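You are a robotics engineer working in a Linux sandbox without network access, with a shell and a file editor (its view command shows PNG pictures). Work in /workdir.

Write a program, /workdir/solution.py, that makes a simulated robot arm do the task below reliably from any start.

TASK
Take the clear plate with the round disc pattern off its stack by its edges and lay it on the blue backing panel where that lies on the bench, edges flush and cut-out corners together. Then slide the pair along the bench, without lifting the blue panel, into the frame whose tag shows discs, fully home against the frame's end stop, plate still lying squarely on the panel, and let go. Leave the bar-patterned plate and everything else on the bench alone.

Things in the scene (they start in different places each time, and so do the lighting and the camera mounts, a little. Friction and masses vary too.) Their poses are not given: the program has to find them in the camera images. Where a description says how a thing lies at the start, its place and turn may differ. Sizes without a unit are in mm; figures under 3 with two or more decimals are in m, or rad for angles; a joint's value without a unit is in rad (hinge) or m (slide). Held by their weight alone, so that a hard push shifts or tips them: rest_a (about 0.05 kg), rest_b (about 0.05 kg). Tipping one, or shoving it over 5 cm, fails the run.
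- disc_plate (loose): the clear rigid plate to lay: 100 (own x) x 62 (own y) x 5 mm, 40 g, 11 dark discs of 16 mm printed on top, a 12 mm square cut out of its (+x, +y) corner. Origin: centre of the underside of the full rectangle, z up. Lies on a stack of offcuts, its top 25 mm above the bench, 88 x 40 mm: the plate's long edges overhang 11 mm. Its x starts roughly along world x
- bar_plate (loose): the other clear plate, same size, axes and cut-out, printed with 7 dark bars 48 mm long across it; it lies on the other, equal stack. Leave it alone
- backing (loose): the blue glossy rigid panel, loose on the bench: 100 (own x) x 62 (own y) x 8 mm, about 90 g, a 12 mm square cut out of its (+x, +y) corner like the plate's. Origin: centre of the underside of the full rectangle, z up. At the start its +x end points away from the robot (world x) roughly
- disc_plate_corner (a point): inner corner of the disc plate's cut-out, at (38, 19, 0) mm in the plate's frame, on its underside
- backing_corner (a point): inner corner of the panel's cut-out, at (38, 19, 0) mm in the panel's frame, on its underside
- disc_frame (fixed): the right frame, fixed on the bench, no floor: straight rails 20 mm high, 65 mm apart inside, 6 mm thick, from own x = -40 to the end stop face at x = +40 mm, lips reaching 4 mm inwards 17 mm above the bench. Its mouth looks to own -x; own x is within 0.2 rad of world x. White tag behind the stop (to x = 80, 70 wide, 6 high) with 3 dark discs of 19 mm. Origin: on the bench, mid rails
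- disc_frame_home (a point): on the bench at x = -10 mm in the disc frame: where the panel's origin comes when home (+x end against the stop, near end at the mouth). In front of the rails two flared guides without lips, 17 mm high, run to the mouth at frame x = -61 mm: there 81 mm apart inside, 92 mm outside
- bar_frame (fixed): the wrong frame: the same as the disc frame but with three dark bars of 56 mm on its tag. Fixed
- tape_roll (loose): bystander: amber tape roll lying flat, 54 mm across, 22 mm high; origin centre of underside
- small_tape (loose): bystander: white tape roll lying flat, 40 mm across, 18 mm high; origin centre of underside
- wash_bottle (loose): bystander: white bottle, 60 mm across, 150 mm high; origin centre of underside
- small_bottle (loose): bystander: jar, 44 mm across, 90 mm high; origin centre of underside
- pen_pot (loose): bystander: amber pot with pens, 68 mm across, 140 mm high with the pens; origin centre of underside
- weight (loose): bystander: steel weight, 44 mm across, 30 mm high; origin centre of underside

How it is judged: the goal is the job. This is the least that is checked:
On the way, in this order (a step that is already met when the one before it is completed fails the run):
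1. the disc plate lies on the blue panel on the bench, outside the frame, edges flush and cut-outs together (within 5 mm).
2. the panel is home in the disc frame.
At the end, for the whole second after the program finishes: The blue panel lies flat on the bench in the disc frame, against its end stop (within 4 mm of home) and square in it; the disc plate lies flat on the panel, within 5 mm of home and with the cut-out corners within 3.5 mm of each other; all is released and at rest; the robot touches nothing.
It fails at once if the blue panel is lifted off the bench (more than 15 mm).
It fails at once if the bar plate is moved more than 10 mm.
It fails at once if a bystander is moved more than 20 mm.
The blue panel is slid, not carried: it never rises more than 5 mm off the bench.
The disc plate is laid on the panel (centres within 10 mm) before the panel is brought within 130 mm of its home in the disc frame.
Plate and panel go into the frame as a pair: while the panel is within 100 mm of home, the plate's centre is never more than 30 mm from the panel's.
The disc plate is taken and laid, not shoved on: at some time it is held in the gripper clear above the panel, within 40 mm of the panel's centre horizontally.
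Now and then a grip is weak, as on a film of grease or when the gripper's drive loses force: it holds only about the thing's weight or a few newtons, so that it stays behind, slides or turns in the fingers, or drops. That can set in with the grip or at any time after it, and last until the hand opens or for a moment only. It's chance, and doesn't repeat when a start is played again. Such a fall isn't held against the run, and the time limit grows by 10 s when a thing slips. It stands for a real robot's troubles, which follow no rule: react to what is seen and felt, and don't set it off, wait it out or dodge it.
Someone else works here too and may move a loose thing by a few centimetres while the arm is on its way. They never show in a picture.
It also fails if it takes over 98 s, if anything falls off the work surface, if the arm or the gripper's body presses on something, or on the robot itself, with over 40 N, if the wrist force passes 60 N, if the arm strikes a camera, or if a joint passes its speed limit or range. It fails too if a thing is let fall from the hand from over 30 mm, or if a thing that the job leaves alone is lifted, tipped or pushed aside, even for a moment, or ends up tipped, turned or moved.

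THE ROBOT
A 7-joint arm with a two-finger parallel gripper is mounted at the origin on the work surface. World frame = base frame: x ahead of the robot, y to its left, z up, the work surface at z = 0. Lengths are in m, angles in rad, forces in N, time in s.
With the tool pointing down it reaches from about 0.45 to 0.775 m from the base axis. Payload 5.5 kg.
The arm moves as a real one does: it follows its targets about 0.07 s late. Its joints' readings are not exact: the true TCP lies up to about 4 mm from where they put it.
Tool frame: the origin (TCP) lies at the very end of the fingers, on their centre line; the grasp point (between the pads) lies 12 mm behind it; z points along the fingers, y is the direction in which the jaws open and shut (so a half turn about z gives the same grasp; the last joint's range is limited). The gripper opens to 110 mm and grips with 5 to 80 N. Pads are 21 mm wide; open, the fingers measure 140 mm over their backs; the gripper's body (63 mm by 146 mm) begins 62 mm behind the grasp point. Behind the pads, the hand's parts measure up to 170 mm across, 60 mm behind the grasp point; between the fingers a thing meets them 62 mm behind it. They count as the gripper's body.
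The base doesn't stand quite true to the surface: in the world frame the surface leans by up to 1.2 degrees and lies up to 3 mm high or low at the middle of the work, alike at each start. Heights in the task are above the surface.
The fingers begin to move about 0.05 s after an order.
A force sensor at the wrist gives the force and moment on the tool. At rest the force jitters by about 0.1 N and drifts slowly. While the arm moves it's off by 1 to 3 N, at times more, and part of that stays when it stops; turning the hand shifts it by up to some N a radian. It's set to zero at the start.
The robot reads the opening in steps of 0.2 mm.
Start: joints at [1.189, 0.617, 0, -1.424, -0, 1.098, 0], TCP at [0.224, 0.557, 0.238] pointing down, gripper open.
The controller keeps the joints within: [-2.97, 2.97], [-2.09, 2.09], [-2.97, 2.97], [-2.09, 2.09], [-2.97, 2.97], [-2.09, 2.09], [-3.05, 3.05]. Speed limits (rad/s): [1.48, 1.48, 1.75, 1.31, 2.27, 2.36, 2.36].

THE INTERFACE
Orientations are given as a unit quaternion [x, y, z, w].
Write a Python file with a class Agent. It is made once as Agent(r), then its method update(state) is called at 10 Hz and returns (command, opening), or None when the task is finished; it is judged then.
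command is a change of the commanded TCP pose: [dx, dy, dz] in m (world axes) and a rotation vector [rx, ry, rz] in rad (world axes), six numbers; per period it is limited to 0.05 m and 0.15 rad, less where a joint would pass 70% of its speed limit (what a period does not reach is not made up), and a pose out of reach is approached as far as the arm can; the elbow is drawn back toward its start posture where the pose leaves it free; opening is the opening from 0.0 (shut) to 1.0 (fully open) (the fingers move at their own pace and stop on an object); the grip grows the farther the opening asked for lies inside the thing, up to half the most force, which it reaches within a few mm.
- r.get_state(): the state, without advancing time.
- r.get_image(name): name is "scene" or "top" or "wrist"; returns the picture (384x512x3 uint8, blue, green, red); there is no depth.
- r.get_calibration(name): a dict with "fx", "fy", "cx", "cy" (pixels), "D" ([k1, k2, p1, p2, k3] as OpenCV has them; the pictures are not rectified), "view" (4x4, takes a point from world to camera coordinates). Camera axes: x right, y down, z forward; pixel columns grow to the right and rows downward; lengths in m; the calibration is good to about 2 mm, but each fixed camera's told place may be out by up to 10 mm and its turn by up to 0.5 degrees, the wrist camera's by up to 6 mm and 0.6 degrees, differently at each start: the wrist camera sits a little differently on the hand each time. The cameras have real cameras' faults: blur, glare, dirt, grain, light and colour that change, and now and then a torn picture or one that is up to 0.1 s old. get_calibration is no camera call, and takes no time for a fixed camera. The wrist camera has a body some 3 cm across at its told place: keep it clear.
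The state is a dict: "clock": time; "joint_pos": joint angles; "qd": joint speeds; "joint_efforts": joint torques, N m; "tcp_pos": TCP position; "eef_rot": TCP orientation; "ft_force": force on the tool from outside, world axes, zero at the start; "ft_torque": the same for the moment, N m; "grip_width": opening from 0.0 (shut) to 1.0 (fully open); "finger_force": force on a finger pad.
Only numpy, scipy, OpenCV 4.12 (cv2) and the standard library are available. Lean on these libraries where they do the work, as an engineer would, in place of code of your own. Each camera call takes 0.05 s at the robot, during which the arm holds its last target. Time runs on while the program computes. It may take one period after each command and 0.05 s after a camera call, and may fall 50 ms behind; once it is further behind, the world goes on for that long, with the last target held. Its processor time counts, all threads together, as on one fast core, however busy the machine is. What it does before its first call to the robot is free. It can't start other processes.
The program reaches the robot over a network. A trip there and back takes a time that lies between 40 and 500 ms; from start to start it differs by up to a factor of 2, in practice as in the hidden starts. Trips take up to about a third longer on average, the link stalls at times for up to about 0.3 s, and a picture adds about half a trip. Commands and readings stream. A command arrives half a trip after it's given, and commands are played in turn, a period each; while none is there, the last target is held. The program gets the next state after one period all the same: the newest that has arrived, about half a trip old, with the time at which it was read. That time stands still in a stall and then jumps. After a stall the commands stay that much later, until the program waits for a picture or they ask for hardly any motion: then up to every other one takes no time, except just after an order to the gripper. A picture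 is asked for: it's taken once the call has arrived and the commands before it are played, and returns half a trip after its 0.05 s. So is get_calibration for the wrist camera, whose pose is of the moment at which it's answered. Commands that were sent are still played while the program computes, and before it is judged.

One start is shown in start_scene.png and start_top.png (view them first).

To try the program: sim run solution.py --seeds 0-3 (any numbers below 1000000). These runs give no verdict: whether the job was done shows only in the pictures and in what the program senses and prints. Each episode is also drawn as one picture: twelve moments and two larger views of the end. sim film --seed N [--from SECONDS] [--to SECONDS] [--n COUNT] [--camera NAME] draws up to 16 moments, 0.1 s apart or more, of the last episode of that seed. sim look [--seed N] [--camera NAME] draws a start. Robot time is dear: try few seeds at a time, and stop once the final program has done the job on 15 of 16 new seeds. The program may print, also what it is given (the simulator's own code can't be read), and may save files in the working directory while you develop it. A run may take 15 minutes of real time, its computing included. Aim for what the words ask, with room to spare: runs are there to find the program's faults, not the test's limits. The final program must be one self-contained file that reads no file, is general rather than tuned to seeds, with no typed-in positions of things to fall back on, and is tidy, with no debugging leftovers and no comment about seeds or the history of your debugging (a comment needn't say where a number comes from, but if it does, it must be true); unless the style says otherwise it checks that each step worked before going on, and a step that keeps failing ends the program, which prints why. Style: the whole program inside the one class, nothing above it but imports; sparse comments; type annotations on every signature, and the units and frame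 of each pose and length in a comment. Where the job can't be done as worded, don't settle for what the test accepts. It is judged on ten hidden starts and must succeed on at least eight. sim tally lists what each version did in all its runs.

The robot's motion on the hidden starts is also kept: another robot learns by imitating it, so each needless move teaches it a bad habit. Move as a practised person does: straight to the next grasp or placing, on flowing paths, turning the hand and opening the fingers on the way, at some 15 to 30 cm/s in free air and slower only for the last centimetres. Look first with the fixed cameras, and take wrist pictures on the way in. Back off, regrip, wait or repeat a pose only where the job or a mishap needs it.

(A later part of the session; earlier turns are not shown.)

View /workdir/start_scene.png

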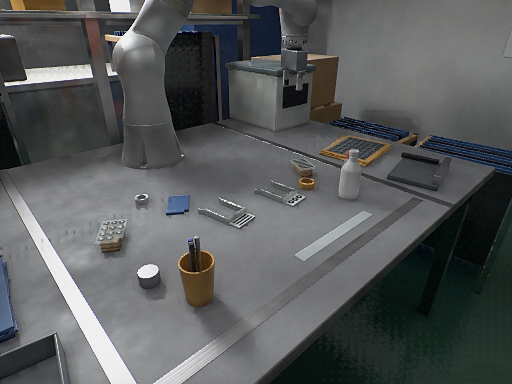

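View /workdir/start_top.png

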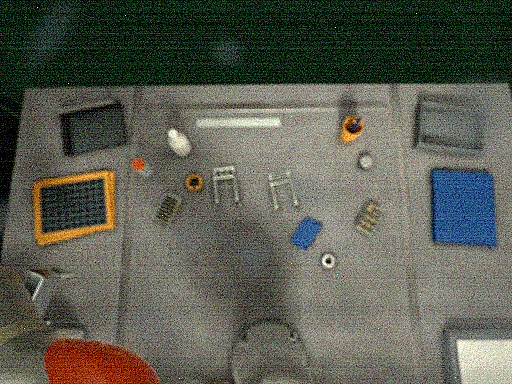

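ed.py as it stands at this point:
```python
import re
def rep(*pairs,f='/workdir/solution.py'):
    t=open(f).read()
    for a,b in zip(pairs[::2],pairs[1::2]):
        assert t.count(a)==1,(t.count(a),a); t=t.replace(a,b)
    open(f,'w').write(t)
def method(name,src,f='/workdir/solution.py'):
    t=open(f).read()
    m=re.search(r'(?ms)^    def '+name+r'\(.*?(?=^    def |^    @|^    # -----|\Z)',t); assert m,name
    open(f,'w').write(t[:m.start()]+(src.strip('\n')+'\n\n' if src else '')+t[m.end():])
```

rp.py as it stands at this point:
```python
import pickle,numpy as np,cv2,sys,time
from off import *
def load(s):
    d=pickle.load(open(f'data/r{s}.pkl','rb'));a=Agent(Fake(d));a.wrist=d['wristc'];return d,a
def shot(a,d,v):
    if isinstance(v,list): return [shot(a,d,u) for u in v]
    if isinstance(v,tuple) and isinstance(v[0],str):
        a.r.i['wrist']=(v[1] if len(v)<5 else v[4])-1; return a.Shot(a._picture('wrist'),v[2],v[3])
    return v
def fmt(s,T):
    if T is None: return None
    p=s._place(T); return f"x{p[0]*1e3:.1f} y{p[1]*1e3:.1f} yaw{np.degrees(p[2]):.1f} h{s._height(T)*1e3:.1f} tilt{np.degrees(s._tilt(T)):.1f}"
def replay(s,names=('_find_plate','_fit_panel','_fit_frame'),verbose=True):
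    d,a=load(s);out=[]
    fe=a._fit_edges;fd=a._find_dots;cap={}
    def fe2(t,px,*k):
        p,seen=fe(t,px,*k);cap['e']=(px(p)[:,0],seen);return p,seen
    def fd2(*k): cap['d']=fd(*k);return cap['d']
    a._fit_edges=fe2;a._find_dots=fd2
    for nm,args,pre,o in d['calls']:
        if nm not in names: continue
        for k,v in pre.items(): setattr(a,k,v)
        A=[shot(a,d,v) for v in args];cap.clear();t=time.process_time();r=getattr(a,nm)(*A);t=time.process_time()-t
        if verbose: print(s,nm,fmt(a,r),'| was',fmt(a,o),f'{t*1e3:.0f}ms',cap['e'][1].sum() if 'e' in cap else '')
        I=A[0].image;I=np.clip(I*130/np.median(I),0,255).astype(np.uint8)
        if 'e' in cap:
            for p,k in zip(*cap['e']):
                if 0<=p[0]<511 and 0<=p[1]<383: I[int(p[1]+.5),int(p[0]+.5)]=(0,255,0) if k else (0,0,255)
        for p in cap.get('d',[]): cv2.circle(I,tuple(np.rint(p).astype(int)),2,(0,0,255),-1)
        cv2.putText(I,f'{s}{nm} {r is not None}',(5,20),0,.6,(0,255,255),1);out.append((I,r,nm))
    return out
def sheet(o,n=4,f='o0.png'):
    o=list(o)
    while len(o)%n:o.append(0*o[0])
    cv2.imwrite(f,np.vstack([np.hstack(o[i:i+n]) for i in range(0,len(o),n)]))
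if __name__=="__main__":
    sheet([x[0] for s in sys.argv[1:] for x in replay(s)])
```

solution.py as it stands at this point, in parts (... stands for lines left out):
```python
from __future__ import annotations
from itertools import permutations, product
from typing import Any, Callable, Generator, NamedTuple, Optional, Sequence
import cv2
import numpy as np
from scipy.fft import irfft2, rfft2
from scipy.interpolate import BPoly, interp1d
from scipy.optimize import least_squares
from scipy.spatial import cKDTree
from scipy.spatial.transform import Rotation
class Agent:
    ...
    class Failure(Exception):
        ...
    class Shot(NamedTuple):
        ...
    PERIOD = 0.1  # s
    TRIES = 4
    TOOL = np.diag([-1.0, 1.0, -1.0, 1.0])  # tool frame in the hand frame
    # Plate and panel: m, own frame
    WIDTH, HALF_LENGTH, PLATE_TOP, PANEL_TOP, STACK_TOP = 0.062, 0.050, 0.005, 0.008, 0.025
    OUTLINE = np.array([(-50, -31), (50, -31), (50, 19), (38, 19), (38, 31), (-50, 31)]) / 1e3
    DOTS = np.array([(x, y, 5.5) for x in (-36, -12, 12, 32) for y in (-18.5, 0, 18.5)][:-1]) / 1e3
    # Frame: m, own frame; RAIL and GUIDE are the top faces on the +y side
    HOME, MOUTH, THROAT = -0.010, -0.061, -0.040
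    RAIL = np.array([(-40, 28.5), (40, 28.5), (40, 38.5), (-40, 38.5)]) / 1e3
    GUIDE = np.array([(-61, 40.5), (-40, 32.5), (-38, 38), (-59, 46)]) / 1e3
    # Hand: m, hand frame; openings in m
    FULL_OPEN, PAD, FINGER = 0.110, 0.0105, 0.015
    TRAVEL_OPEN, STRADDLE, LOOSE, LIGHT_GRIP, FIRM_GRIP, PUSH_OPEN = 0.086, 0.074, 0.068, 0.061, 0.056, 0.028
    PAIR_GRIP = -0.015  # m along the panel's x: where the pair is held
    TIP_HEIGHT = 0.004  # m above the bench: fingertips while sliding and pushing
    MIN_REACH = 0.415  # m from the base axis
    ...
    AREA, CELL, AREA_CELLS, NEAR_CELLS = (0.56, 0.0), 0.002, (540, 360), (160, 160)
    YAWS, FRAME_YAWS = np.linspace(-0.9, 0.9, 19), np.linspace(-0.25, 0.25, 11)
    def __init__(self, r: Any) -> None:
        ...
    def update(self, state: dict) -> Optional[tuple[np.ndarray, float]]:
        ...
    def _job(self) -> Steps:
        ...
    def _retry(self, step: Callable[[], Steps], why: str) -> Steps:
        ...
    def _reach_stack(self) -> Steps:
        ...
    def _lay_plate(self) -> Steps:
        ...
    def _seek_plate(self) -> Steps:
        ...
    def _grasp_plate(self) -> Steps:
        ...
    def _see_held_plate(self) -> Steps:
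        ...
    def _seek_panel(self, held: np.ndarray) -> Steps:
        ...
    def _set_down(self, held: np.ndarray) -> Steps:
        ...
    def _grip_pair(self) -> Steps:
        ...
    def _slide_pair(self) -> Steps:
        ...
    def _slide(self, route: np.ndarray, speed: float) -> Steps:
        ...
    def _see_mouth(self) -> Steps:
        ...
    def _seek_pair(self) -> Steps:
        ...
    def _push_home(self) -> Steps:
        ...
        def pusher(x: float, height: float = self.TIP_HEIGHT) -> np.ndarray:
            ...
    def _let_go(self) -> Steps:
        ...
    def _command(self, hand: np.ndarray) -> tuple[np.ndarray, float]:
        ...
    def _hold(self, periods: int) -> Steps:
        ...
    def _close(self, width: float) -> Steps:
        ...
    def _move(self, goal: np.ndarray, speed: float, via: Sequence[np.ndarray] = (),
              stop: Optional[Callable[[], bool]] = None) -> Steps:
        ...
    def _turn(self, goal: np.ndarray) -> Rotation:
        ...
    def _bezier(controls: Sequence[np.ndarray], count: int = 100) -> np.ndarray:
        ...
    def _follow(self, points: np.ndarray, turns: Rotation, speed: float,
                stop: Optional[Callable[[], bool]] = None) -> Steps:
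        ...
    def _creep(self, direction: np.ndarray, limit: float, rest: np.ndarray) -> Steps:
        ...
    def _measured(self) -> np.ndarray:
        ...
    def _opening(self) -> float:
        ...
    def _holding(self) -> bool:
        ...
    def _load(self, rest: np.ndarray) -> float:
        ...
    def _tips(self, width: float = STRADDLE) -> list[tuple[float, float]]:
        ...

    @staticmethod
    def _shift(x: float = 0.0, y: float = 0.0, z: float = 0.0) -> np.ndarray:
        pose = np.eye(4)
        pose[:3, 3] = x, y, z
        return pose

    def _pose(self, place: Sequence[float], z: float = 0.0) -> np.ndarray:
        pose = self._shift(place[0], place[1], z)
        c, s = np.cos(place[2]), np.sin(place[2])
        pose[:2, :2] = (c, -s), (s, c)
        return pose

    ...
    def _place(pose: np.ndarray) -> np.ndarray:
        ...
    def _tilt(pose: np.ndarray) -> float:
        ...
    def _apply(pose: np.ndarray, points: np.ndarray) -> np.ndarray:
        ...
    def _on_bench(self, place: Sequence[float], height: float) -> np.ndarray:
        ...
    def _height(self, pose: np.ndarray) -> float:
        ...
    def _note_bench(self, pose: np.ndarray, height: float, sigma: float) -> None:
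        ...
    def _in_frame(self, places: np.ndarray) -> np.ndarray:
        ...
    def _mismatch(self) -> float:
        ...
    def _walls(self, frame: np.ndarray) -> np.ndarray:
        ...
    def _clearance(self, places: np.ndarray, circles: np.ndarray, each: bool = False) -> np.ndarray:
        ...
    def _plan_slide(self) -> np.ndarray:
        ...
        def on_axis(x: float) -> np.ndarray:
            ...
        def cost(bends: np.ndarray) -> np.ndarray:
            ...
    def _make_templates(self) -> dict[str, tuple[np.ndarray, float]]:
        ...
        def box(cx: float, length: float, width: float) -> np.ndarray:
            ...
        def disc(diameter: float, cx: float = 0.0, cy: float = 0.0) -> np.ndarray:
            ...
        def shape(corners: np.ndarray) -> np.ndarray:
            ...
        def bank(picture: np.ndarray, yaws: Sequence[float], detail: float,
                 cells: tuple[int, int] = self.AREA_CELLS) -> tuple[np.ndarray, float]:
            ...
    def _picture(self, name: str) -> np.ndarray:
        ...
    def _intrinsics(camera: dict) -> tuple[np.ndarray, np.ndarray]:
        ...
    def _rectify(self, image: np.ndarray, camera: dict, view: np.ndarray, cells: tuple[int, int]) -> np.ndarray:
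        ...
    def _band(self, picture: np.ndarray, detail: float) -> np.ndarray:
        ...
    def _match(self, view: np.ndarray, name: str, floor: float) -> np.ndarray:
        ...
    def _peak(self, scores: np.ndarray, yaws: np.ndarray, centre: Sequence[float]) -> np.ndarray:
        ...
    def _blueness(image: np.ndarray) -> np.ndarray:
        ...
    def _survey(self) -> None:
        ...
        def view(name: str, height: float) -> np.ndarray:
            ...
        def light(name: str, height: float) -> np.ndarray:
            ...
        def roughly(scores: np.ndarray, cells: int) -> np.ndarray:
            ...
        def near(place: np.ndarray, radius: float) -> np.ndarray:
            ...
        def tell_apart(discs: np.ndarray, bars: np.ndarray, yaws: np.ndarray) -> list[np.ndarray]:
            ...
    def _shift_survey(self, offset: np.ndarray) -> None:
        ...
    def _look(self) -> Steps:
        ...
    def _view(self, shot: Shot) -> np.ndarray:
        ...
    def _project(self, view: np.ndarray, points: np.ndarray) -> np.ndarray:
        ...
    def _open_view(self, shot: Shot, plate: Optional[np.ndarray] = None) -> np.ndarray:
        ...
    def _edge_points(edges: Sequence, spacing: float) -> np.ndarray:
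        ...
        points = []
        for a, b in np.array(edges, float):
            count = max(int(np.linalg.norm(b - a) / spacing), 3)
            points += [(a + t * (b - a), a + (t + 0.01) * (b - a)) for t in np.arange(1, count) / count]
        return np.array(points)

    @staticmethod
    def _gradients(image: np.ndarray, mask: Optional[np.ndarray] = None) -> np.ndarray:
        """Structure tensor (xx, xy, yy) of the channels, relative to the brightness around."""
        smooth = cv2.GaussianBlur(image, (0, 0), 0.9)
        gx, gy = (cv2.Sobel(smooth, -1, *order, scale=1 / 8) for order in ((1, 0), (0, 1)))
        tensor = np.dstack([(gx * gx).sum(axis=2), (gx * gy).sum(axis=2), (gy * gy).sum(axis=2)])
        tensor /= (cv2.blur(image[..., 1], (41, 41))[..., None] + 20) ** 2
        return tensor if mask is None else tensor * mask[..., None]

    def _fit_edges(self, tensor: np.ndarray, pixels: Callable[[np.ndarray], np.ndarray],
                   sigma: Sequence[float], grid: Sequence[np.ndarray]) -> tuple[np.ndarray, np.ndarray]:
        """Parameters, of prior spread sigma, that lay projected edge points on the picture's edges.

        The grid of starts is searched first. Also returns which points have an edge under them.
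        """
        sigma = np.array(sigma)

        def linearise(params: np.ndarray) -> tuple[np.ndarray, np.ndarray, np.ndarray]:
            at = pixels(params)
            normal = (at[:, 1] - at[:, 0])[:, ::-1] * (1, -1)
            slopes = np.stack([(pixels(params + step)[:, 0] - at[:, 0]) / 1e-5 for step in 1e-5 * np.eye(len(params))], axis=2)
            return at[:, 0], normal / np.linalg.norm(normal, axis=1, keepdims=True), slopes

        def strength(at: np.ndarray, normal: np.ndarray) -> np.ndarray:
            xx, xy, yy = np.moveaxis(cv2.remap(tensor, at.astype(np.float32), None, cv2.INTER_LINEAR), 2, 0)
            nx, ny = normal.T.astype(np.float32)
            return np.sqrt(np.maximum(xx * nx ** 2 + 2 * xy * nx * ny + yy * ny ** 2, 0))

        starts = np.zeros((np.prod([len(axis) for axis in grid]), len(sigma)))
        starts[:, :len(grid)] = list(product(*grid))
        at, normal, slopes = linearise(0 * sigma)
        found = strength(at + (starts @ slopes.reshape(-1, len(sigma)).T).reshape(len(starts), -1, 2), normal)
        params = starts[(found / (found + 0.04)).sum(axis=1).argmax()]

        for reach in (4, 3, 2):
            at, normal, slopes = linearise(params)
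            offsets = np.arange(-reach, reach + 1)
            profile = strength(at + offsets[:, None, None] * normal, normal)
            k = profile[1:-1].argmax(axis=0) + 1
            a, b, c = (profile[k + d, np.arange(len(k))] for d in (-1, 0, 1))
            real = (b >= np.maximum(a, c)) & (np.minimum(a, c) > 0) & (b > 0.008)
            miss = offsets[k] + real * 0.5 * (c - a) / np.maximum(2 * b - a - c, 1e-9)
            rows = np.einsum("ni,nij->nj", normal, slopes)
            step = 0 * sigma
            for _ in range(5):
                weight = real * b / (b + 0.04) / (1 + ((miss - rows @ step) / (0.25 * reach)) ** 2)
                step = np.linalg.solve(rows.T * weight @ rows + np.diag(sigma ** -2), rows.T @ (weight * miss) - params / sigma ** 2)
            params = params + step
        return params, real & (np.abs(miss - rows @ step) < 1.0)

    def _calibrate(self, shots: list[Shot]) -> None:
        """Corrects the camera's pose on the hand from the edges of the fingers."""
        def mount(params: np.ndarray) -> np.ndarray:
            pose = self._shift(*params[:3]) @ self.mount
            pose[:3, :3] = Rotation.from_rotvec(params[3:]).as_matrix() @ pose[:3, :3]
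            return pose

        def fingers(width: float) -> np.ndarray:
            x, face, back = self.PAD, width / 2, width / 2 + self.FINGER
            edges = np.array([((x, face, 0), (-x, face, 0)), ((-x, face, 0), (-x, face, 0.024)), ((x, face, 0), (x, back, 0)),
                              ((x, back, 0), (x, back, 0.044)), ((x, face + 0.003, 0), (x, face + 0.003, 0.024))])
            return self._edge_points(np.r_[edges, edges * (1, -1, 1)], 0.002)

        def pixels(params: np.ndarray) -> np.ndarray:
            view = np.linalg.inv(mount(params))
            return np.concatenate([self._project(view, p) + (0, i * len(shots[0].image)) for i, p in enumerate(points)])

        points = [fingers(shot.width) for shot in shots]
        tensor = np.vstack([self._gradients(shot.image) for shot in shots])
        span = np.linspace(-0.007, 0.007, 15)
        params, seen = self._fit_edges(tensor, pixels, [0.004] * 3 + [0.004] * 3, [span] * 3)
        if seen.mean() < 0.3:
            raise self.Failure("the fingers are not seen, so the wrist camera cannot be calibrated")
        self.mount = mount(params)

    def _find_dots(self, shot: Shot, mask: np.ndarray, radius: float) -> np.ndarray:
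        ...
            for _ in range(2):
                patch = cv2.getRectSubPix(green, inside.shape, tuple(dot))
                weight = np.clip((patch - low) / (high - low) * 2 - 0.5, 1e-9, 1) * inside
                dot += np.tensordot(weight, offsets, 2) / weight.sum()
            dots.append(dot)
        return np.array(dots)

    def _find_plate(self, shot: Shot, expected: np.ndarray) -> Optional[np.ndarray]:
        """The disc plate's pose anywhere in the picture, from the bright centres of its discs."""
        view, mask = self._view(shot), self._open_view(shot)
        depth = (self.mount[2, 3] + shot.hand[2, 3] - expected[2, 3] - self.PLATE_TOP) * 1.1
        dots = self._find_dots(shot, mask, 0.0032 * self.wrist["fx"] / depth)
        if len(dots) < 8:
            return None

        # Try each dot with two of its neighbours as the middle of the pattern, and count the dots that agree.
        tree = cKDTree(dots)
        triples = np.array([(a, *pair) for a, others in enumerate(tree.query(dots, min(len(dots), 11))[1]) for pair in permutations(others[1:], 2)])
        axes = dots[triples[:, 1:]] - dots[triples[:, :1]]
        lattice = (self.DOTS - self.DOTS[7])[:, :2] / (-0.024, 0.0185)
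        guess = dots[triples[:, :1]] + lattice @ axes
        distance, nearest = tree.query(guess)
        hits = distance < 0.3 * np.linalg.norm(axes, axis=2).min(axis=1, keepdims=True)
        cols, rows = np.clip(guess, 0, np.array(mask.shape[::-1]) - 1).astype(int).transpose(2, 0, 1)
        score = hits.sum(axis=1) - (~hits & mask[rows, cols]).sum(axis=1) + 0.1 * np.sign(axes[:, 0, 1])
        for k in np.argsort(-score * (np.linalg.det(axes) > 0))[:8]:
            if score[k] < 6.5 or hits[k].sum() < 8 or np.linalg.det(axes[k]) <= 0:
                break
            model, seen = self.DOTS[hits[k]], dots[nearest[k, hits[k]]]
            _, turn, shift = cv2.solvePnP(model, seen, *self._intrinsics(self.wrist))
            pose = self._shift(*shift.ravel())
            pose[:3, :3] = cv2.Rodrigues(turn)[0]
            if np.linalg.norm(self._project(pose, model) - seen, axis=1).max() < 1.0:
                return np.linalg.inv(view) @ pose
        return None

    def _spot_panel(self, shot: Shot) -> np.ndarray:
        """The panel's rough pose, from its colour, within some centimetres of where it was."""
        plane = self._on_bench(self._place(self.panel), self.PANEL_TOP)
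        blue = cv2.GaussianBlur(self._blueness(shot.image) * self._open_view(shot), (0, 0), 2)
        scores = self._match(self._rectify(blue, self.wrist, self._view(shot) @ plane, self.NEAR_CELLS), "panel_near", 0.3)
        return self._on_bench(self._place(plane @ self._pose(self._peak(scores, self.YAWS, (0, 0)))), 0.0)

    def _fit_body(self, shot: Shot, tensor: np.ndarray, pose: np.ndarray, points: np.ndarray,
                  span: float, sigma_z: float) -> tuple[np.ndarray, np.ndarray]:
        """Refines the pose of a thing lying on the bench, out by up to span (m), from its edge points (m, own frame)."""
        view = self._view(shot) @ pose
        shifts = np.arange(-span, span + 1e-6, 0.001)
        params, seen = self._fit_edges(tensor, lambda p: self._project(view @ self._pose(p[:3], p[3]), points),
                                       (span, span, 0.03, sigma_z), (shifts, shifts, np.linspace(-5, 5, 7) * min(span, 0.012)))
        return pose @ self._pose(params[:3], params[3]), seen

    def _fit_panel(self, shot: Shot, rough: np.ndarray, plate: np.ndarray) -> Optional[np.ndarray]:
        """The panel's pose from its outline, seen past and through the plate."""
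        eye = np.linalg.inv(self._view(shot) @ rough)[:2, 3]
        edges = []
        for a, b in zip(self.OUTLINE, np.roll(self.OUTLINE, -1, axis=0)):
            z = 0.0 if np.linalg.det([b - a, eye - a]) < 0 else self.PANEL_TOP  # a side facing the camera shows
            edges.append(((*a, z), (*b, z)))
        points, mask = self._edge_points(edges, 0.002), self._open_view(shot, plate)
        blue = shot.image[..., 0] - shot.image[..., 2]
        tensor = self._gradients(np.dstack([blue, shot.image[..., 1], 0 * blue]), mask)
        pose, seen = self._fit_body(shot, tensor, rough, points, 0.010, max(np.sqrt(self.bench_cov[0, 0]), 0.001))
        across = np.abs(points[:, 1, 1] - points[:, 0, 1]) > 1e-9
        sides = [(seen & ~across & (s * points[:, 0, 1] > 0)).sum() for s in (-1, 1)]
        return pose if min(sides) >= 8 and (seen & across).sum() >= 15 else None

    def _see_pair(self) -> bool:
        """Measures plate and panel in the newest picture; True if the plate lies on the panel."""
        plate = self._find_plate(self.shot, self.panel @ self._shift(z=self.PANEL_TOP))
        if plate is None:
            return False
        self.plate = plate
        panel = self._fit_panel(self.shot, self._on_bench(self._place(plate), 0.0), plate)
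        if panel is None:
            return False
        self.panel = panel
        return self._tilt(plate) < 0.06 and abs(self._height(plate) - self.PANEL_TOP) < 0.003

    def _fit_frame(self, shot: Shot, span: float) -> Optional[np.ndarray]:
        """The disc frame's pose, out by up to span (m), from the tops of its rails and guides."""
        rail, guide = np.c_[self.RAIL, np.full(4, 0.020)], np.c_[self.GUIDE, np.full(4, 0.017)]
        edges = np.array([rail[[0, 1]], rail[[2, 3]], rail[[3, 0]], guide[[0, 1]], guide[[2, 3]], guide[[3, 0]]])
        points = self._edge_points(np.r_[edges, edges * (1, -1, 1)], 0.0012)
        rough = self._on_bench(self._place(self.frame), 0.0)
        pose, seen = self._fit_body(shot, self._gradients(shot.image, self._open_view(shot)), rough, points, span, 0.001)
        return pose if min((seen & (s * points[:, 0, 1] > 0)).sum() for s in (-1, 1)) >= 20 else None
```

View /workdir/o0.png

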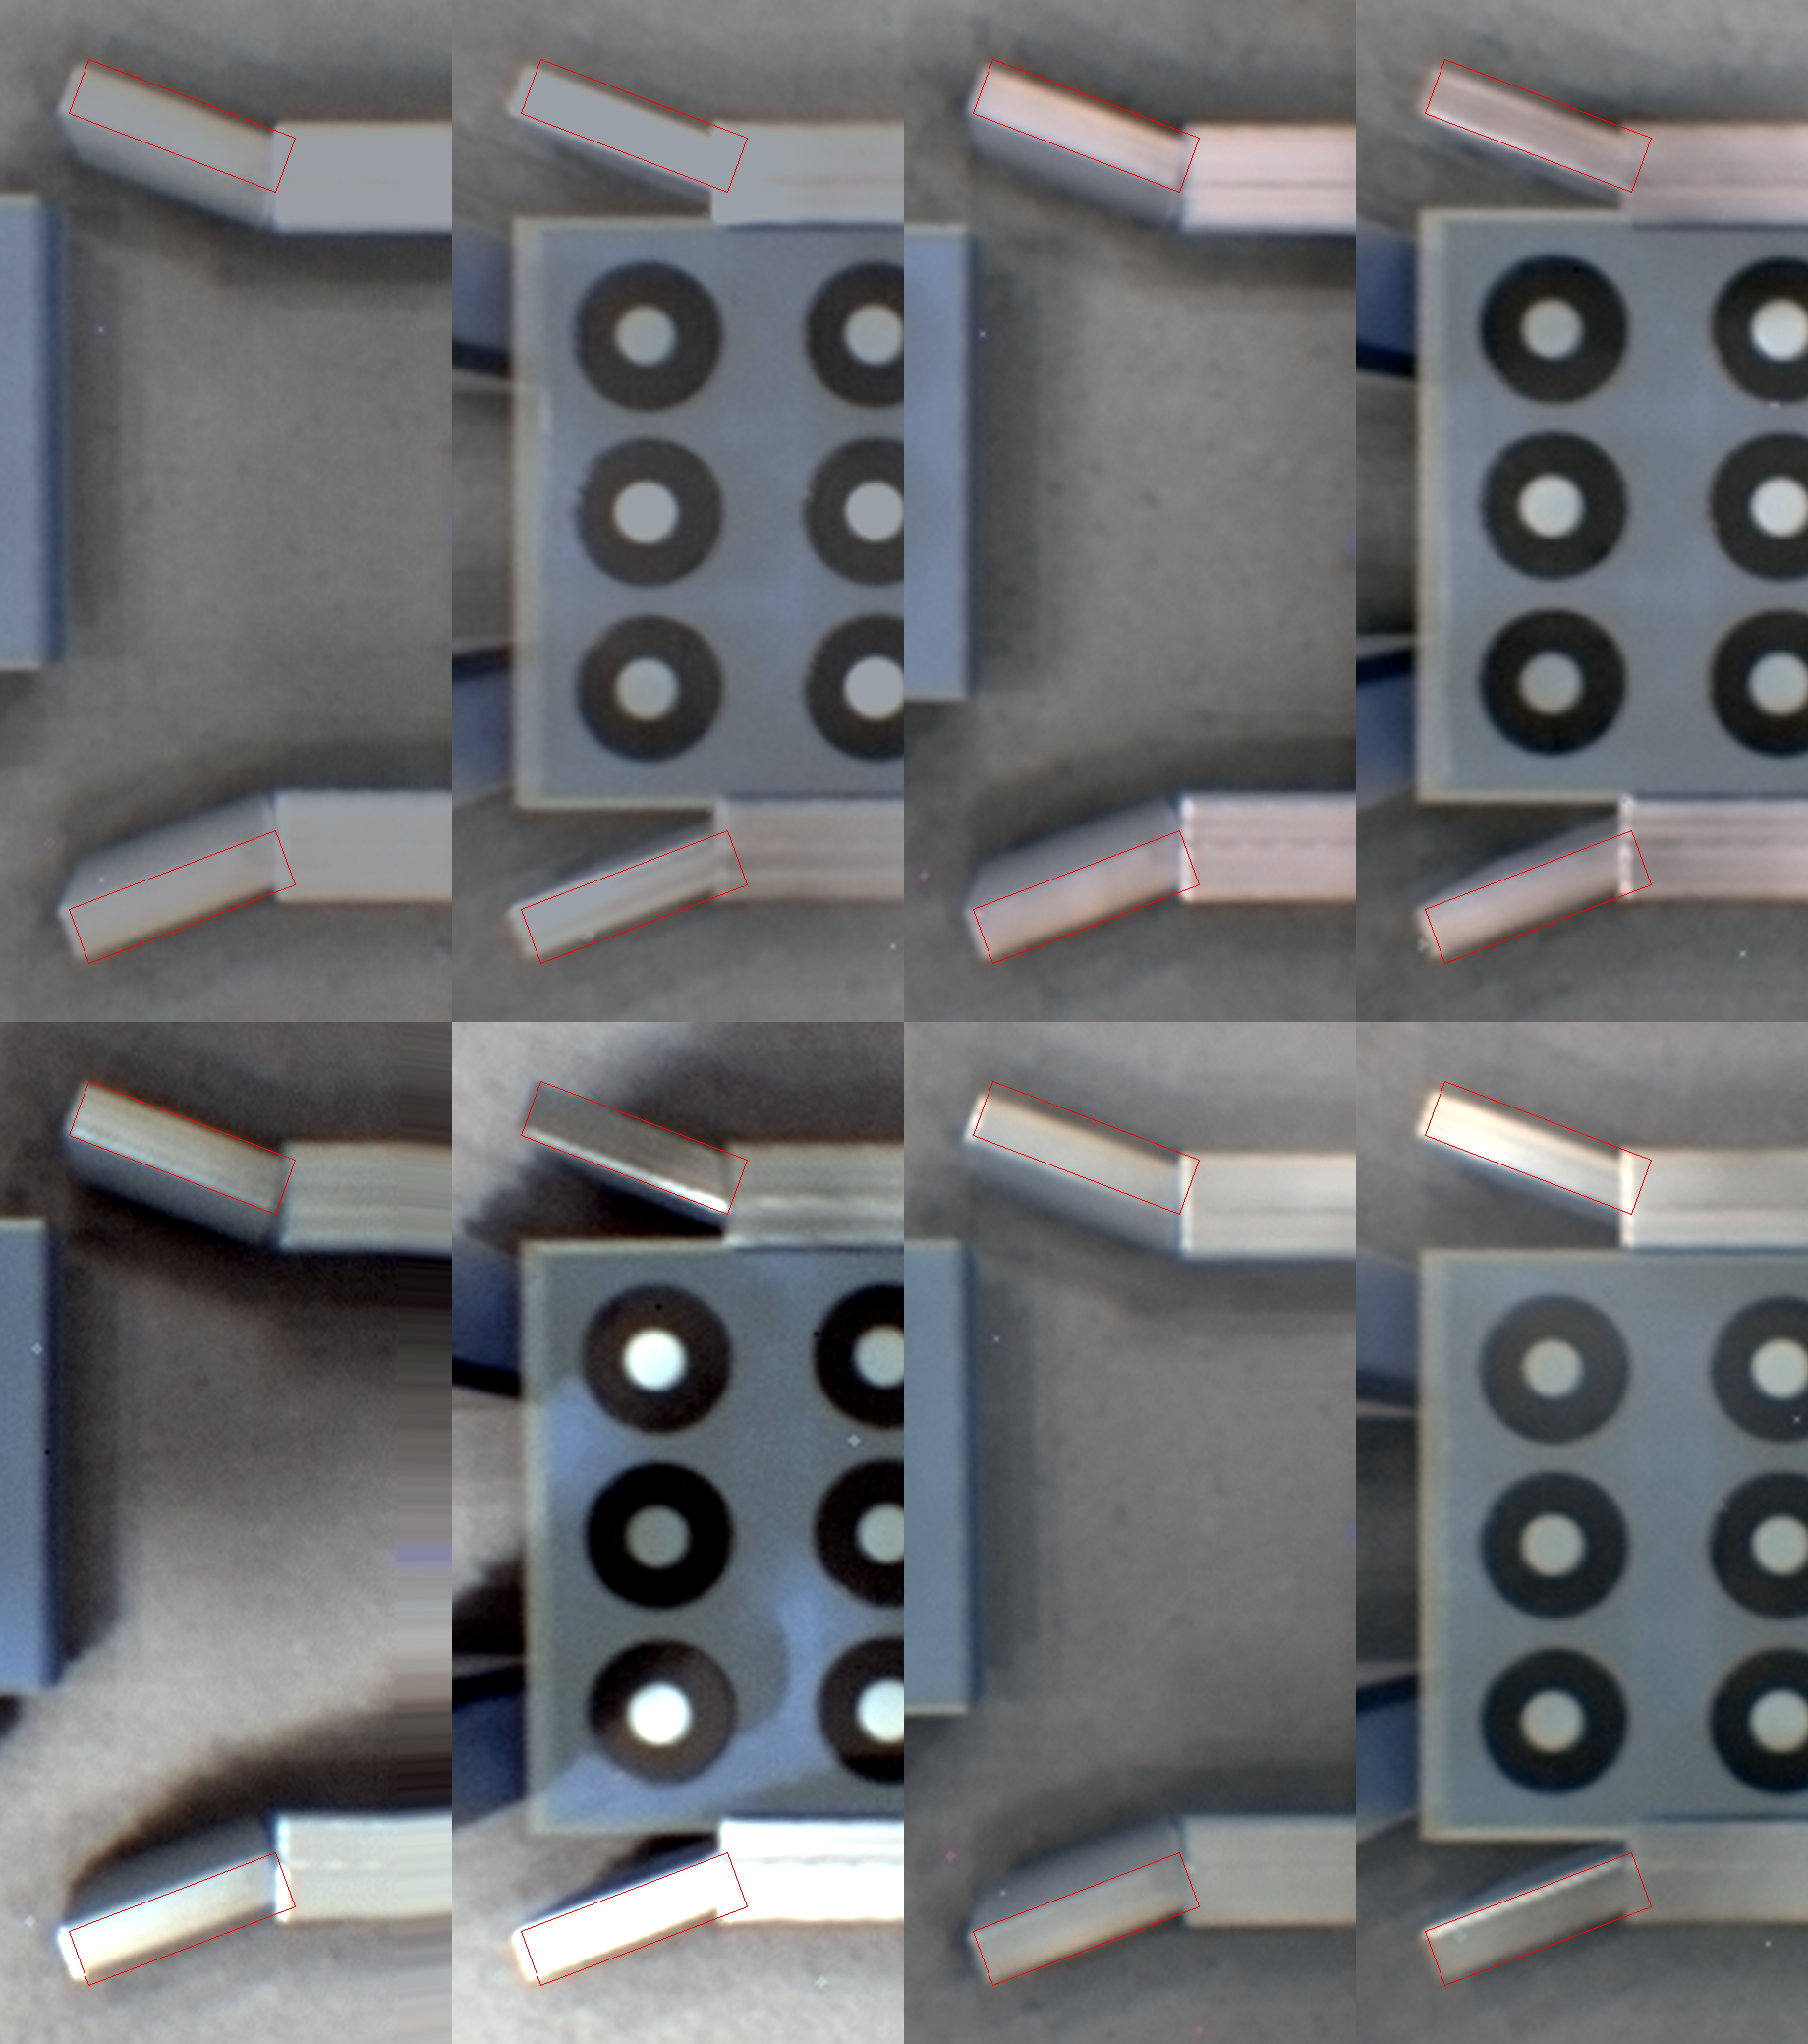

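```bash
cd /workdir; python3 - <<'E'
from ed import *
rep("[(-61, 40.5), (-40, 32.5), (-38, 38), (-59, 46)]","[(-61.5, 40.4), (-40, 32.5), (-40, 37.8), (-59.7, 45.1)]")
method('_rectify','''
    def _rectify(self, image: np.ndarray, camera: dict, view: np.ndarray, cells: tuple[int, int],
                 cell: float = CELL) -> np.ndarray:
        """Top view, at cell (m) a pixel, about the origin of the plane z = 0 of the frame that view takes to the camera."""
        to_plane = np.array([[cell, 0, -cell * (cells[1] // 2)], [0, cell, -cell * (cells[0] // 2)], [0, 0, 1]])
        maps = cv2.initUndistortRectifyMap(*self._intrinsics(camera), np.linalg.inv(view[:3, [0, 1, 3]] @ to_plane),
                                           np.eye(3), cells[::-1], cv2.CV_32FC1)
        return cv2.remap(image, *maps, cv2.INTER_CUBIC, borderMode=cv2.BORDER_REPLICATE)
''')
method('_find_dots','''
    def _find_dots(self, shot: Shot, plane: np.ndarray) -> np.ndarray:
        """Bright dots in dark rings, as (x, y) in m in the frame of the plane on which they are expected."""
        cell, cells = 0.0006, 500
        green = self._rectify(shot.image[..., 1], self.wrist, self._view(shot) @ plane, (cells, cells), cell)
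        ring = np.abs(np.hypot(*np.mgrid[-10:11, -10:11]) - 0.0056 / cell) < 0.6
        ground = cv2.dilate(cv2.GaussianBlur(green, (0, 0), 1), ring.astype(np.uint8))
        core = cv2.GaussianBlur(green, (0, 0), 2.5)
        lift = cv2.GaussianBlur(np.maximum(core - ground, 0) / (np.abs(core) + 20), (0, 0), 2)
        rows, cols = np.nonzero((lift == cv2.dilate(lift, np.ones((15, 15), np.uint8))) & (lift > 0.01))
        best = np.argsort(-lift[rows, cols])[:24]
        return (np.c_[cols, rows][best] - cells // 2) * cell
''')
method('_find_plate','''
    def _find_plate(self, shot: Shot, expected: np.ndarray) -> Optional[np.ndarray]:
        """The disc plate's pose, within some 10 cm of the expected one, from its discs."""
        plane = self._on_bench(self._place(expected), self._height(expected) + self.PLATE_TOP)
        view, mask = self._view(shot), self._open_view(shot)
        dots = self._find_dots(shot, plane)
        if len(dots) < 8:
            return None

        def pixels(points: np.ndarray) -> np.ndarray:
            return self._project(view @ plane, np.insert(points, 2, 0, axis=-1))

        # Try each dot with two of its neighbours as the middle of the pattern, and count the dots that agree.
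        triples = np.array(list(permutations(range(len(dots)), 3)))
        axes = (dots[triples[:, 1:]] - dots[triples[:, :1]]) / [[-0.024], [0.0185]]
        rigid = (np.abs(axes @ axes.transpose(0, 2, 1) - np.eye(2)).max(axis=(1, 2)) < 0.6) & (np.linalg.det(axes) > 0)
        if not rigid.any():
            return None
        guess = dots[triples[rigid, :1]] + (self.DOTS - self.DOTS[7])[:, :2] @ axes[rigid]
        distance, nearest = cKDTree(dots).query(guess)
        hits = distance < 0.004
        score = hits.sum(axis=1) - 0.6 * (~hits & self._within(mask, pixels(guess))).sum(axis=1) + 0.7 * axes[rigid, 0, 0]

        angle = np.linspace(0, 2 * np.pi, 12, endpoint=False)[:, None] + (0, 0.01)
        circle = np.stack([np.cos(angle), np.sin(angle), 0 * angle], axis=2)
        points = np.concatenate([dot + radius * circle for dot in self.DOTS for radius in (0.0032, 0.008)])
        tensor = self._gradients(shot.image[..., 1:2], shot, mask)
        for k in np.argsort(-score)[:3]:
            if score[k] < 6.5 or hits[k].sum() < 7:
                break
            _, turn, shift = cv2.solvePnP(self.DOTS[hits[k]], pixels(dots[nearest[k, hits[k]]]), *self._intrinsics(self.wrist))
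            rough = self._nudge(np.r_[shift.ravel(), turn.ravel()])
            params, seen = self._fit_edges(tensor, lambda p: self._project(rough @ self._nudge(p), points), [0.005] * 3 + [0.1] * 3)
            if seen.sum() > 0.7 * self._within(mask, self._project(rough, points[:, 0])).sum():
                return np.linalg.inv(view) @ rough @ self._nudge(params)
        return None
''')
method('_gradients','''
    def _gradients(channels: np.ndarray, shot: Shot, mask: Any = True) -> np.ndarray:
        """Structure tensor (xx, xy, yy) of some channels, relative to the brightness of the shot around."""
        smooth = cv2.GaussianBlur(channels, (0, 0), 0.9)
        gx, gy = (np.atleast_3d(cv2.Sobel(smooth, -1, *order, scale=1 / 8)) for order in ((1, 0), (0, 1)))
        tensor = np.dstack([np.einsum("ijk,ijk->ij", a, b) for a, b in ((gx, gx), (gx, gy), (gy, gy))])
        return tensor * (mask / (cv2.blur(shot.image[..., 1], (41, 41)) + 20) ** 2)[..., None]

    @staticmethod
    def _within(mask: np.ndarray, pixels: np.ndarray) -> np.ndarray:
        index = np.clip(pixels, 0, np.array(mask.shape[::-1]) - 1).astype(int)
        return mask[index[..., 1], index[..., 0]]
''')
rep("sigma: Sequence[float], grid: Sequence[np.ndarray])","sigma: Sequence[float], grid: Sequence[np.ndarray] = ())",
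"np.zeros((np.prod([len(axis) for axis in grid]), len(sigma)))","np.zeros((np.prod([len(axis) for axis in grid], dtype=int), len(sigma)), np.float32)",
"""        at, normal, slopes = linearise(0 * sigma)
        found = strength(at + (starts @ slopes.reshape(-1, len(sigma)).T).reshape(len(starts), -1, 2), normal)
        params = starts[(found / (found + 0.04)).sum(axis=1).argmax()]
""","""        at, normal, slopes = (part[::2].astype(np.float32) for part in linearise(0 * sigma))
        found = strength(at + (starts @ slopes.reshape(-1, len(sigma)).T).reshape(len(starts), -1, 2), normal)
        params = starts[(found / (found + 0.04)).sum(axis=1).argmax()].astype(float)
""",
"self._gradients(shot.image) for shot in shots","self._gradients(shot.image, shot) for shot in shots",
"""    def _pose(self, place""","""    def _nudge(self, params: np.ndarray) -> np.ndarray:
        \"\"\"Pose from a shift (m) and a rotation vector (rad).\"\"\"
        pose = self._shift(*params[:3])
        pose[:3, :3] = cv2.Rodrigues(params[3:])[0]
        return pose

    def _pose(self, place""")
method('_fit_body','''
    def _fit_body(self, shot: Shot, tensor: np.ndarray, pose: np.ndarray, points: np.ndarray,
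                  span: float, turn: float) -> tuple[np.ndarray, np.ndarray]:
        """Refines the pose of a thing on the bench, out by up to span (m) and turn (rad), from edge points (m, own frame)."""
        view = self._view(shot) @ pose
        shifts, turns = np.arange(-span, span + 1e-6, 0.001), np.arange(-turn, turn + 1e-6, 0.02)
        params, seen = self._fit_edges(tensor, lambda p: self._project(view @ self._pose(p[:3], p[3]), points),
                                       (span, span, turn, 0.0002), (shifts, shifts, turns))
        return pose @ self._pose(params[:3], params[3]), seen
''')
method('_fit_panel','''
    def _fit_panel(self, shot: Shot, rough: np.ndarray, plate: np.ndarray) -> Optional[np.ndarray]:
        """The panel's pose from the outline of its blue, seen past and through the plate."""
        view = self._view(shot) @ rough
        eye = np.linalg.inv(view)[:2, 3]
        edges = []
        for a, b in zip(self.OUTLINE, np.roll(self.OUTLINE, -1, axis=0)):
            z = 0.0 if np.linalg.det([b - a, eye - a]) < 0 else self.PANEL_TOP  # a side facing the camera shows
            edges.append(((*a, z), (*b, z)))
        points = self._edge_points(edges, 0.0015)
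        blue = cv2.GaussianBlur(self._blueness(shot.image), (0, 0), 0.6)
        outward = np.indices(blue.shape) - self._project(view, np.zeros(3))[::-1, None, None]
        fading = (np.array(np.gradient(cv2.GaussianBlur(blue, (0, 0), 1.5))) * outward).sum(axis=0) < 0
        tensor = self._gradients(blue * np.median(shot.image[::8, ::8]) * 3, shot, self._open_view(shot, plate) & fading)
        pose, seen = self._fit_body(shot, tensor, rough, points, 0.010, 0.08)
        across = np.abs(points[:, 1, 1] - points[:, 0, 1]) > 1e-9
        sides = [(seen & ~across & (s * points[:, 0, 1] > 0)).sum() for s in (-1, 1)]
        return pose if min(sides) >= 5 and sum(sides) >= 20 and (seen & across).sum() >= 15 else None
''')
method('_fit_frame','''
    def _fit_frame(self, shot: Shot, span: float) -> Optional[np.ndarray]:
        """The disc frame's pose, out by up to span (m), from the edges of its rails and guides."""
        rail, guide, foot = (np.insert(part, 2, z, axis=1) for part, z in ((self.RAIL, 0.020), (self.GUIDE, 0.017), (self.GUIDE, 0)))
        edges = np.array([rail[[0, 1]], rail[[2, 3]], rail[[3, 0]], guide[[0, 1]], guide[[2, 3]], guide[[3, 0]], foot[[0, 1]]])
        points = self._edge_points(np.r_[edges, edges * (1, -1, 1)], 0.001) - (self.THROAT, 0, 0)
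        throat = self._on_bench(self._place(self.frame @ self._shift(self.THROAT)), 0.0)
        points = points[self._project(self._view(shot) @ throat, points[:, 0] - (span, 0, 0))[:, 1] > 0]
        if len(points) < 40:
            return None
        pose, seen = self._fit_body(shot, self._gradients(shot.image, shot, self._open_view(shot)), throat, points, span, 0.02)
        found = min((seen & (s * points[:, 0, 1] > 0)).sum() for s in (-1, 1))
        return pose @ self._shift(-self.THROAT) if found >= 25 else None
''')
rep("cap['d']=fd(*k);return cap['d']","r=fd(*k);cap['d']=a._project(a._view(k[0])@k[1],np.c_[r,0*r[:,0]]) if len(r) else [];return r",f='rp.py')
E
python3 rp.py 0 1 2 3 4 5 7
```

```text
0 _find_plate x555.5 y200.8 yaw-46.6 h23.9 tilt1.5 | was x556.0 y200.3 yaw-46.5 h25.3 tilt0.9 71ms 249
0 _find_plate x472.0 y-70.7 yaw-16.5 h34.4 tilt1.3 | was x472.2 y-70.9 yaw-16.5 h35.1 tilt0.8 64ms 244
0 _fit_panel x468.0 y-73.3 yaw-16.8 h0.0 tilt0.6 | was x467.0 y-73.4 yaw-16.6 h-0.5 tilt0.6 218ms 129
0 _find_plate x466.9 y-73.5 yaw-16.6 h7.1 tilt1.1 | was x467.4 y-73.7 yaw-16.5 h8.1 tilt0.6 169ms 239
0 _fit_panel x468.5 y-73.9 yaw-16.6 h0.2 tilt0.6 | was x466.6 y-72.6 yaw-16.7 h2.3 tilt0.6 162ms 119
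0 _fit_frame x604.9 y33.3 yaw2.3 h0.3 tilt0.6 | was x603.3 y33.4 yaw2.5 h-0.1 tilt0.6 190ms 142
0 _find_plate x489.7 y26.2 yaw2.1 h7.2 tilt1.0 | was x490.1 y26.2 yaw2.2 h8.0 tilt0.5 224ms 238
0 _fit_panel x491.3 y26.1 yaw2.4 h0.2 tilt0.6 | was x489.6 y26.3 yaw2.2 h4.9 tilt0.6 94ms 98
0 _fit_frame x604.4 y33.4 yaw2.5 h0.1 tilt0.6 | was x602.5 y33.3 yaw2.5 h0.1 tilt0.6 161ms 362
0 _find_plate x594.8 y33.1 yaw2.5 h7.3 tilt0.9 | was x594.9 y33.1 yaw2.5 h8.0 tilt0.4 81ms 246
1 _find_plate x543.3 y-197.0 yaw27.9 h24.5 tilt0.6 | was x543.6 y-196.6 yaw28.0 h25.5 tilt0.5 63ms 255
1 _find_plate x526.0 y-40.8 yaw12.9 h34.6 tilt0.7 | was x526.4 y-40.6 yaw12.8 h35.4 tilt0.6 58ms 244
1 _fit_panel x537.8 y-55.8 yaw12.6 h0.1 tilt0.6 | was x536.0 y-55.7 yaw13.4 h-0.4 tilt0.6 226ms 120
1 _find_plate x535.8 y-55.7 yaw13.5 h7.2 tilt0.7 | was x536.1 y-55.5 yaw13.5 h8.0 tilt0.5 158ms 242
1 _fit_panel x537.5 y-55.2 yaw13.4 h0.1 tilt0.5 | was x536.6 y-56.2 yaw13.5 h2.4 tilt0.5 130ms 127
1 _fit_frame x704.3 y-18.6 yaw10.7 h-0.0 tilt0.5 | was x703.5 y-18.7 yaw10.9 h0.0 tilt0.5 191ms 200
1 _find_plate x592.3 y-39.0 yaw10.8 h7.2 tilt0.7 | was x592.7 y-38.9 yaw10.8 h8.0 tilt0.5 222ms 242
1 _fit_panel x594.0 y-38.7 yaw10.7 h0.1 tilt0.5 | was x593.2 y-39.6 yaw10.8 h2.1 tilt0.5 105ms 122
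1 _fit_frame x704.4 y-18.7 yaw10.7 h0.1 tilt0.5 | was x702.2 y-19.1 yaw10.6 h0.1 tilt0.5 161ms 386
1 _find_plate x694.1 y-19.7 yaw11.0 h7.0 tilt0.8 | was None 103ms 243
1 _find_plate x694.2 y-19.7 yaw11.0 h7.1 tilt0.8 | was x694.2 y-19.9 yaw11.0 h7.2 tilt2.5 62ms 242
2 _find_plate x352.8 y262.3 yaw5.5 h24.6 tilt0.9 | was x353.0 y262.3 yaw5.5 h25.5 tilt0.8 59ms 215
2 _find_plate x433.0 y82.0 yaw-2.0 h34.8 tilt0.8 | was None 61ms 219
2 _find_plate x433.1 y82.0 yaw-2.0 h34.8 tilt0.8 | was None 62ms 218
2 _find_plate x433.0 y81.9 yaw-2.0 h34.8 tilt0.8 | was None 62ms 219
2 _find_plate x433.0 y84.8 yaw-2.3 h6.3 tilt1.0 | was x433.6 y84.8 yaw-2.2 h8.2 tilt0.8 57ms 256
2 _find_plate x432.8 y82.0 yaw-2.0 h34.5 tilt0.7 | was None 62ms 223
2 _find_plate x432.8 y82.0 yaw-2.0 h34.5 tilt0.7 | was None 60ms 222
2 _find_plate x432.8 y82.0 yaw-2.0 h34.5 tilt0.7 | was None 63ms 222
2 _find_plate x432.2 y84.8 yaw-1.5 h6.5 tilt0.9 | was x432.8 y84.8 yaw-1.4 h8.3 tilt0.8 57ms 261
2 _find_plate x432.8 y82.0 yaw-2.0 h34.4 tilt0.7 | was None 58ms 222
2 _find_plate x432.8 y82.0 yaw-2.0 h34.4 tilt0.7 | was None 61ms 220
2 _find_plate x432.8 y82.0 yaw-2.0 h34.4 tilt0.7 | was None 62ms 220
2 _find_plate x432.5 y81.2 yaw-1.5 h6.5 tilt0.9 | was x433.0 y81.3 yaw-1.5 h8.2 tilt0.8 56ms 260
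2 _find_plate x432.8 y82.0 yaw-2.0 h34.5 tilt0.7 | was None 60ms 221
2 _find_plate x432.8 y82.0 yaw-2.0 h34.5 tilt0.7 | was None 60ms 220
2 _find_plate x432.8 y82.0 yaw-2.0 h34.5 tilt0.7 | was None 61ms 221
3 _find_plate x370.6 y-364.4 yaw2.4 h24.8 tilt0.8 | was x371.1 y-364.3 yaw2.5 h26.2 tilt0.5 61ms 247
3 _find_plate x513.5 y33.9 yaw0.8 h34.2 tilt1.0 | was None 64ms 242
3 _find_plate x513.5 y33.9 yaw0.8 h34.2 tilt1.0 | was None 64ms 241
3 _find_plate x513.5 y33.9 yaw0.8 h34.2 tilt1.0 | was None 63ms 242
3 _find_plate x514.2 y24.8 yaw-0.3 h4.8 tilt13.6 | was x514.7 y24.9 yaw-0.2 h6.2 tilt13.0 61ms 259
3 _find_plate x514.1 y24.8 yaw-0.3 h4.7 tilt13.5 | was x514.7 y24.8 yaw-0.2 h6.1 tilt13.0 67ms 254
3 _find_plate x514.1 y24.8 yaw-0.3 h4.8 tilt13.6 | was x514.7 y24.8 yaw-0.2 h6.3 tilt13.0 73ms 257
4 _find_plate x573.2 y232.1 yaw-25.9 h23.7 tilt1.6 | was x573.7 y231.8 yaw-25.8 h25.1 tilt0.8 66ms 248
4 _find_plate x527.6 y-68.1 yaw22.3 h34.3 tilt1.2 | was x528.1 y-67.9 yaw22.4 h35.5 tilt0.5 64ms 204
4 _fit_panel x538.9 y-69.6 yaw22.9 h-0.0 tilt0.6 | was x539.2 y-71.1 yaw23.0 h-0.3 tilt0.6 198ms 73
4 _find_plate x538.8 y-71.2 yaw23.0 h6.7 tilt0.8 | was x539.4 y-70.9 yaw23.1 h7.9 tilt0.3 184ms 234
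4 _fit_panel x539.9 y-70.6 yaw23.1 h0.1 tilt0.6 | was x538.1 y-70.5 yaw23.0 h1.7 tilt0.6 103ms 107
4 _fit_frame x672.3 y-174.7 yaw0.3 h0.0 tilt0.6 | was x671.5 y-175.5 yaw-0.8 h-0.8 tilt0.6 188ms 150
4 _find_plate x556.1 y-174.4 yaw0.0 h6.7 tilt0.8 | was x556.6 y-174.3 yaw0.1 h8.0 tilt0.4 221ms 231
4 _fit_panel x557.1 y-174.2 yaw0.1 h0.0 tilt0.6 | was None 104ms 122
4 _fit_frame x672.3 y-174.7 yaw0.3 h0.0 tilt0.6 | was x670.7 y-175.1 yaw-0.1 h-1.2 tilt0.6 161ms 150
4 _find_plate x556.1 y-174.3 yaw0.0 h6.7 tilt0.9 | was x556.6 y-174.3 yaw0.1 h7.9 tilt0.4 239ms 233
4 _fit_panel x557.2 y-174.2 yaw0.1 h0.0 tilt0.6 | was None 122ms 122
4 _fit_frame x672.3 y-174.7 yaw0.3 h0.0 tilt0.6 | was x670.7 y-175.1 yaw-0.0 h-1.2 tilt0.6 177ms 149
4 _find_plate x556.1 y-174.4 yaw0.0 h6.7 tilt0.8 | was x556.6 y-174.3 yaw0.1 h7.9 tilt0.4 260ms 232
4 _fit_panel x557.2 y-174.2 yaw0.1 h0.0 tilt0.6 | was None 115ms 123
4 _find_plate x556.1 y-174.4 yaw-0.0 h6.4 tilt1.3 | was x556.7 y-174.4 yaw0.1 h8.2 tilt0.4 228ms 251
4 _fit_panel x557.4 y-174.4 yaw0.6 h-0.1 tilt0.6 | was x556.0 y-174.3 yaw0.0 h4.3 tilt0.6 102ms 125
4 _fit_frame x672.5 y-174.8 yaw0.2 h-0.1 tilt0.6 | was x670.7 y-175.1 yaw-0.1 h-1.0 tilt0.6 175ms 150
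4 _find_plate x559.0 y-174.4 yaw-0.1 h6.8 tilt0.9 | was x559.5 y-174.4 yaw-0.0 h8.0 tilt0.5 223ms 234
4 _fit_panel x560.2 y-174.2 yaw-0.0 h0.0 tilt0.6 | was x558.6 y-173.5 yaw-0.0 h1.8 tilt0.6 110ms 121
4 _fit_frame x671.7 y-175.2 yaw-0.1 h-0.1 tilt0.6 | was x670.8 y-175.2 yaw-0.1 h-0.2 tilt0.6 173ms 367
4 _find_plate x662.0 y-175.7 yaw0.0 h7.1 tilt0.8 | was x662.0 y-175.7 yaw0.0 h7.8 tilt0.7 107ms 249
5 _find_plate x405.1 y-196.5 yaw-2.3 h24.6 tilt0.9 | was x405.6 y-196.4 yaw-2.2 h25.8 tilt0.5 64ms 247
5 _find_plate x551.7 y-65.6 yaw5.5 h34.4 tilt0.7 | was x552.1 y-65.5 yaw5.5 h35.2 tilt0.5 68ms 192
5 _fit_panel x557.7 y-67.0 yaw5.5 h-0.0 tilt0.6 | was x556.4 y-67.0 yaw5.7 h-0.6 tilt0.6 96ms 115
5 _find_plate x556.1 y-67.0 yaw5.7 h6.9 tilt1.0 | was x556.6 y-66.9 yaw5.8 h8.0 tilt0.6 226ms 232
5 _fit_panel x557.9 y-67.1 yaw5.5 h0.1 tilt0.5 | was x556.1 y-67.7 yaw5.9 h2.2 tilt0.5 94ms 91
5 _fit_frame x671.5 y39.5 yaw3.9 h0.0 tilt0.5 | was x670.9 y39.1 yaw3.3 h-0.5 tilt0.5 173ms 144
5 _find_plate x556.8 y30.2 yaw3.6 h6.8 tilt1.0 | was x533.1 y28.7 yaw-176.4 h7.8 tilt0.9 254ms 229
5 _fit_panel None | was None 102ms 54
5 _fit_frame x671.5 y39.5 yaw3.9 h-0.0 tilt0.5 | was x670.9 y39.1 yaw3.3 h-0.5 tilt0.5 179ms 145
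5 _find_plate x556.8 y30.2 yaw3.6 h6.8 tilt1.1 | was x557.2 y30.3 yaw3.7 h8.0 tilt0.8 223ms 230
5 _fit_panel x558.6 y30.2 yaw3.5 h0.1 tilt0.5 | was x556.7 y29.5 yaw3.6 h2.2 tilt0.5 124ms 99
5 _fit_frame x671.5 y39.6 yaw3.8 h0.1 tilt0.5 | was x670.6 y39.5 yaw3.6 h0.2 tilt0.5 174ms 347
5 _find_plate x661.3 y38.9 yaw3.3 h7.4 tilt1.1 | was x661.2 y38.9 yaw3.3 h8.1 tilt0.6 88ms 246
7 _find_plate x519.2 y-210.8 yaw-2.6 h24.3 tilt0.9 | was x519.6 y-210.8 yaw-2.6 h25.5 tilt0.6 64ms 241
7 _find_plate x435.0 y27.4 yaw-14.1 h34.5 tilt1.1 | was x435.7 y27.2 yaw-14.0 h35.5 tilt0.4 62ms 239
7 _fit_panel x439.3 y28.2 yaw-14.3 h0.1 tilt0.6 | was x439.1 y28.1 yaw-14.1 h0.9 tilt0.6 170ms 112
7 _find_plate x438.6 y28.2 yaw-14.1 h6.5 tilt1.3 | was x439.2 y28.0 yaw-14.0 h7.8 tilt0.6 202ms 239
7 _fit_panel x439.8 y28.0 yaw-14.0 h-0.1 tilt0.6 | was x438.6 y28.2 yaw-13.9 h4.6 tilt0.6 127ms 119
7 _fit_frame x705.9 y147.4 yaw-10.3 h-0.1 tilt0.6 | was x704.4 y147.7 yaw-10.5 h-1.1 tilt0.6 179ms 150
7 _find_plate x594.3 y167.9 yaw-11.3 h6.5 tilt1.2 | was x594.8 y167.7 yaw-11.1 h7.8 tilt0.5 211ms 231
7 _fit_panel x595.5 y167.8 yaw-11.1 h-0.1 tilt0.6 | was x594.3 y167.9 yaw-11.1 h4.5 tilt0.6 115ms 123
7 _fit_frame x705.8 y146.8 yaw-10.5 h-0.2 tilt0.6 | was x704.7 y147.1 yaw-10.2 h-0.4 tilt0.6 160ms 344
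7 _find_plate x695.9 y149.7 yaw-10.3 h6.5 tilt0.8 | was x696.0 y149.7 yaw-10.3 h7.4 tilt0.7 90ms 242
```

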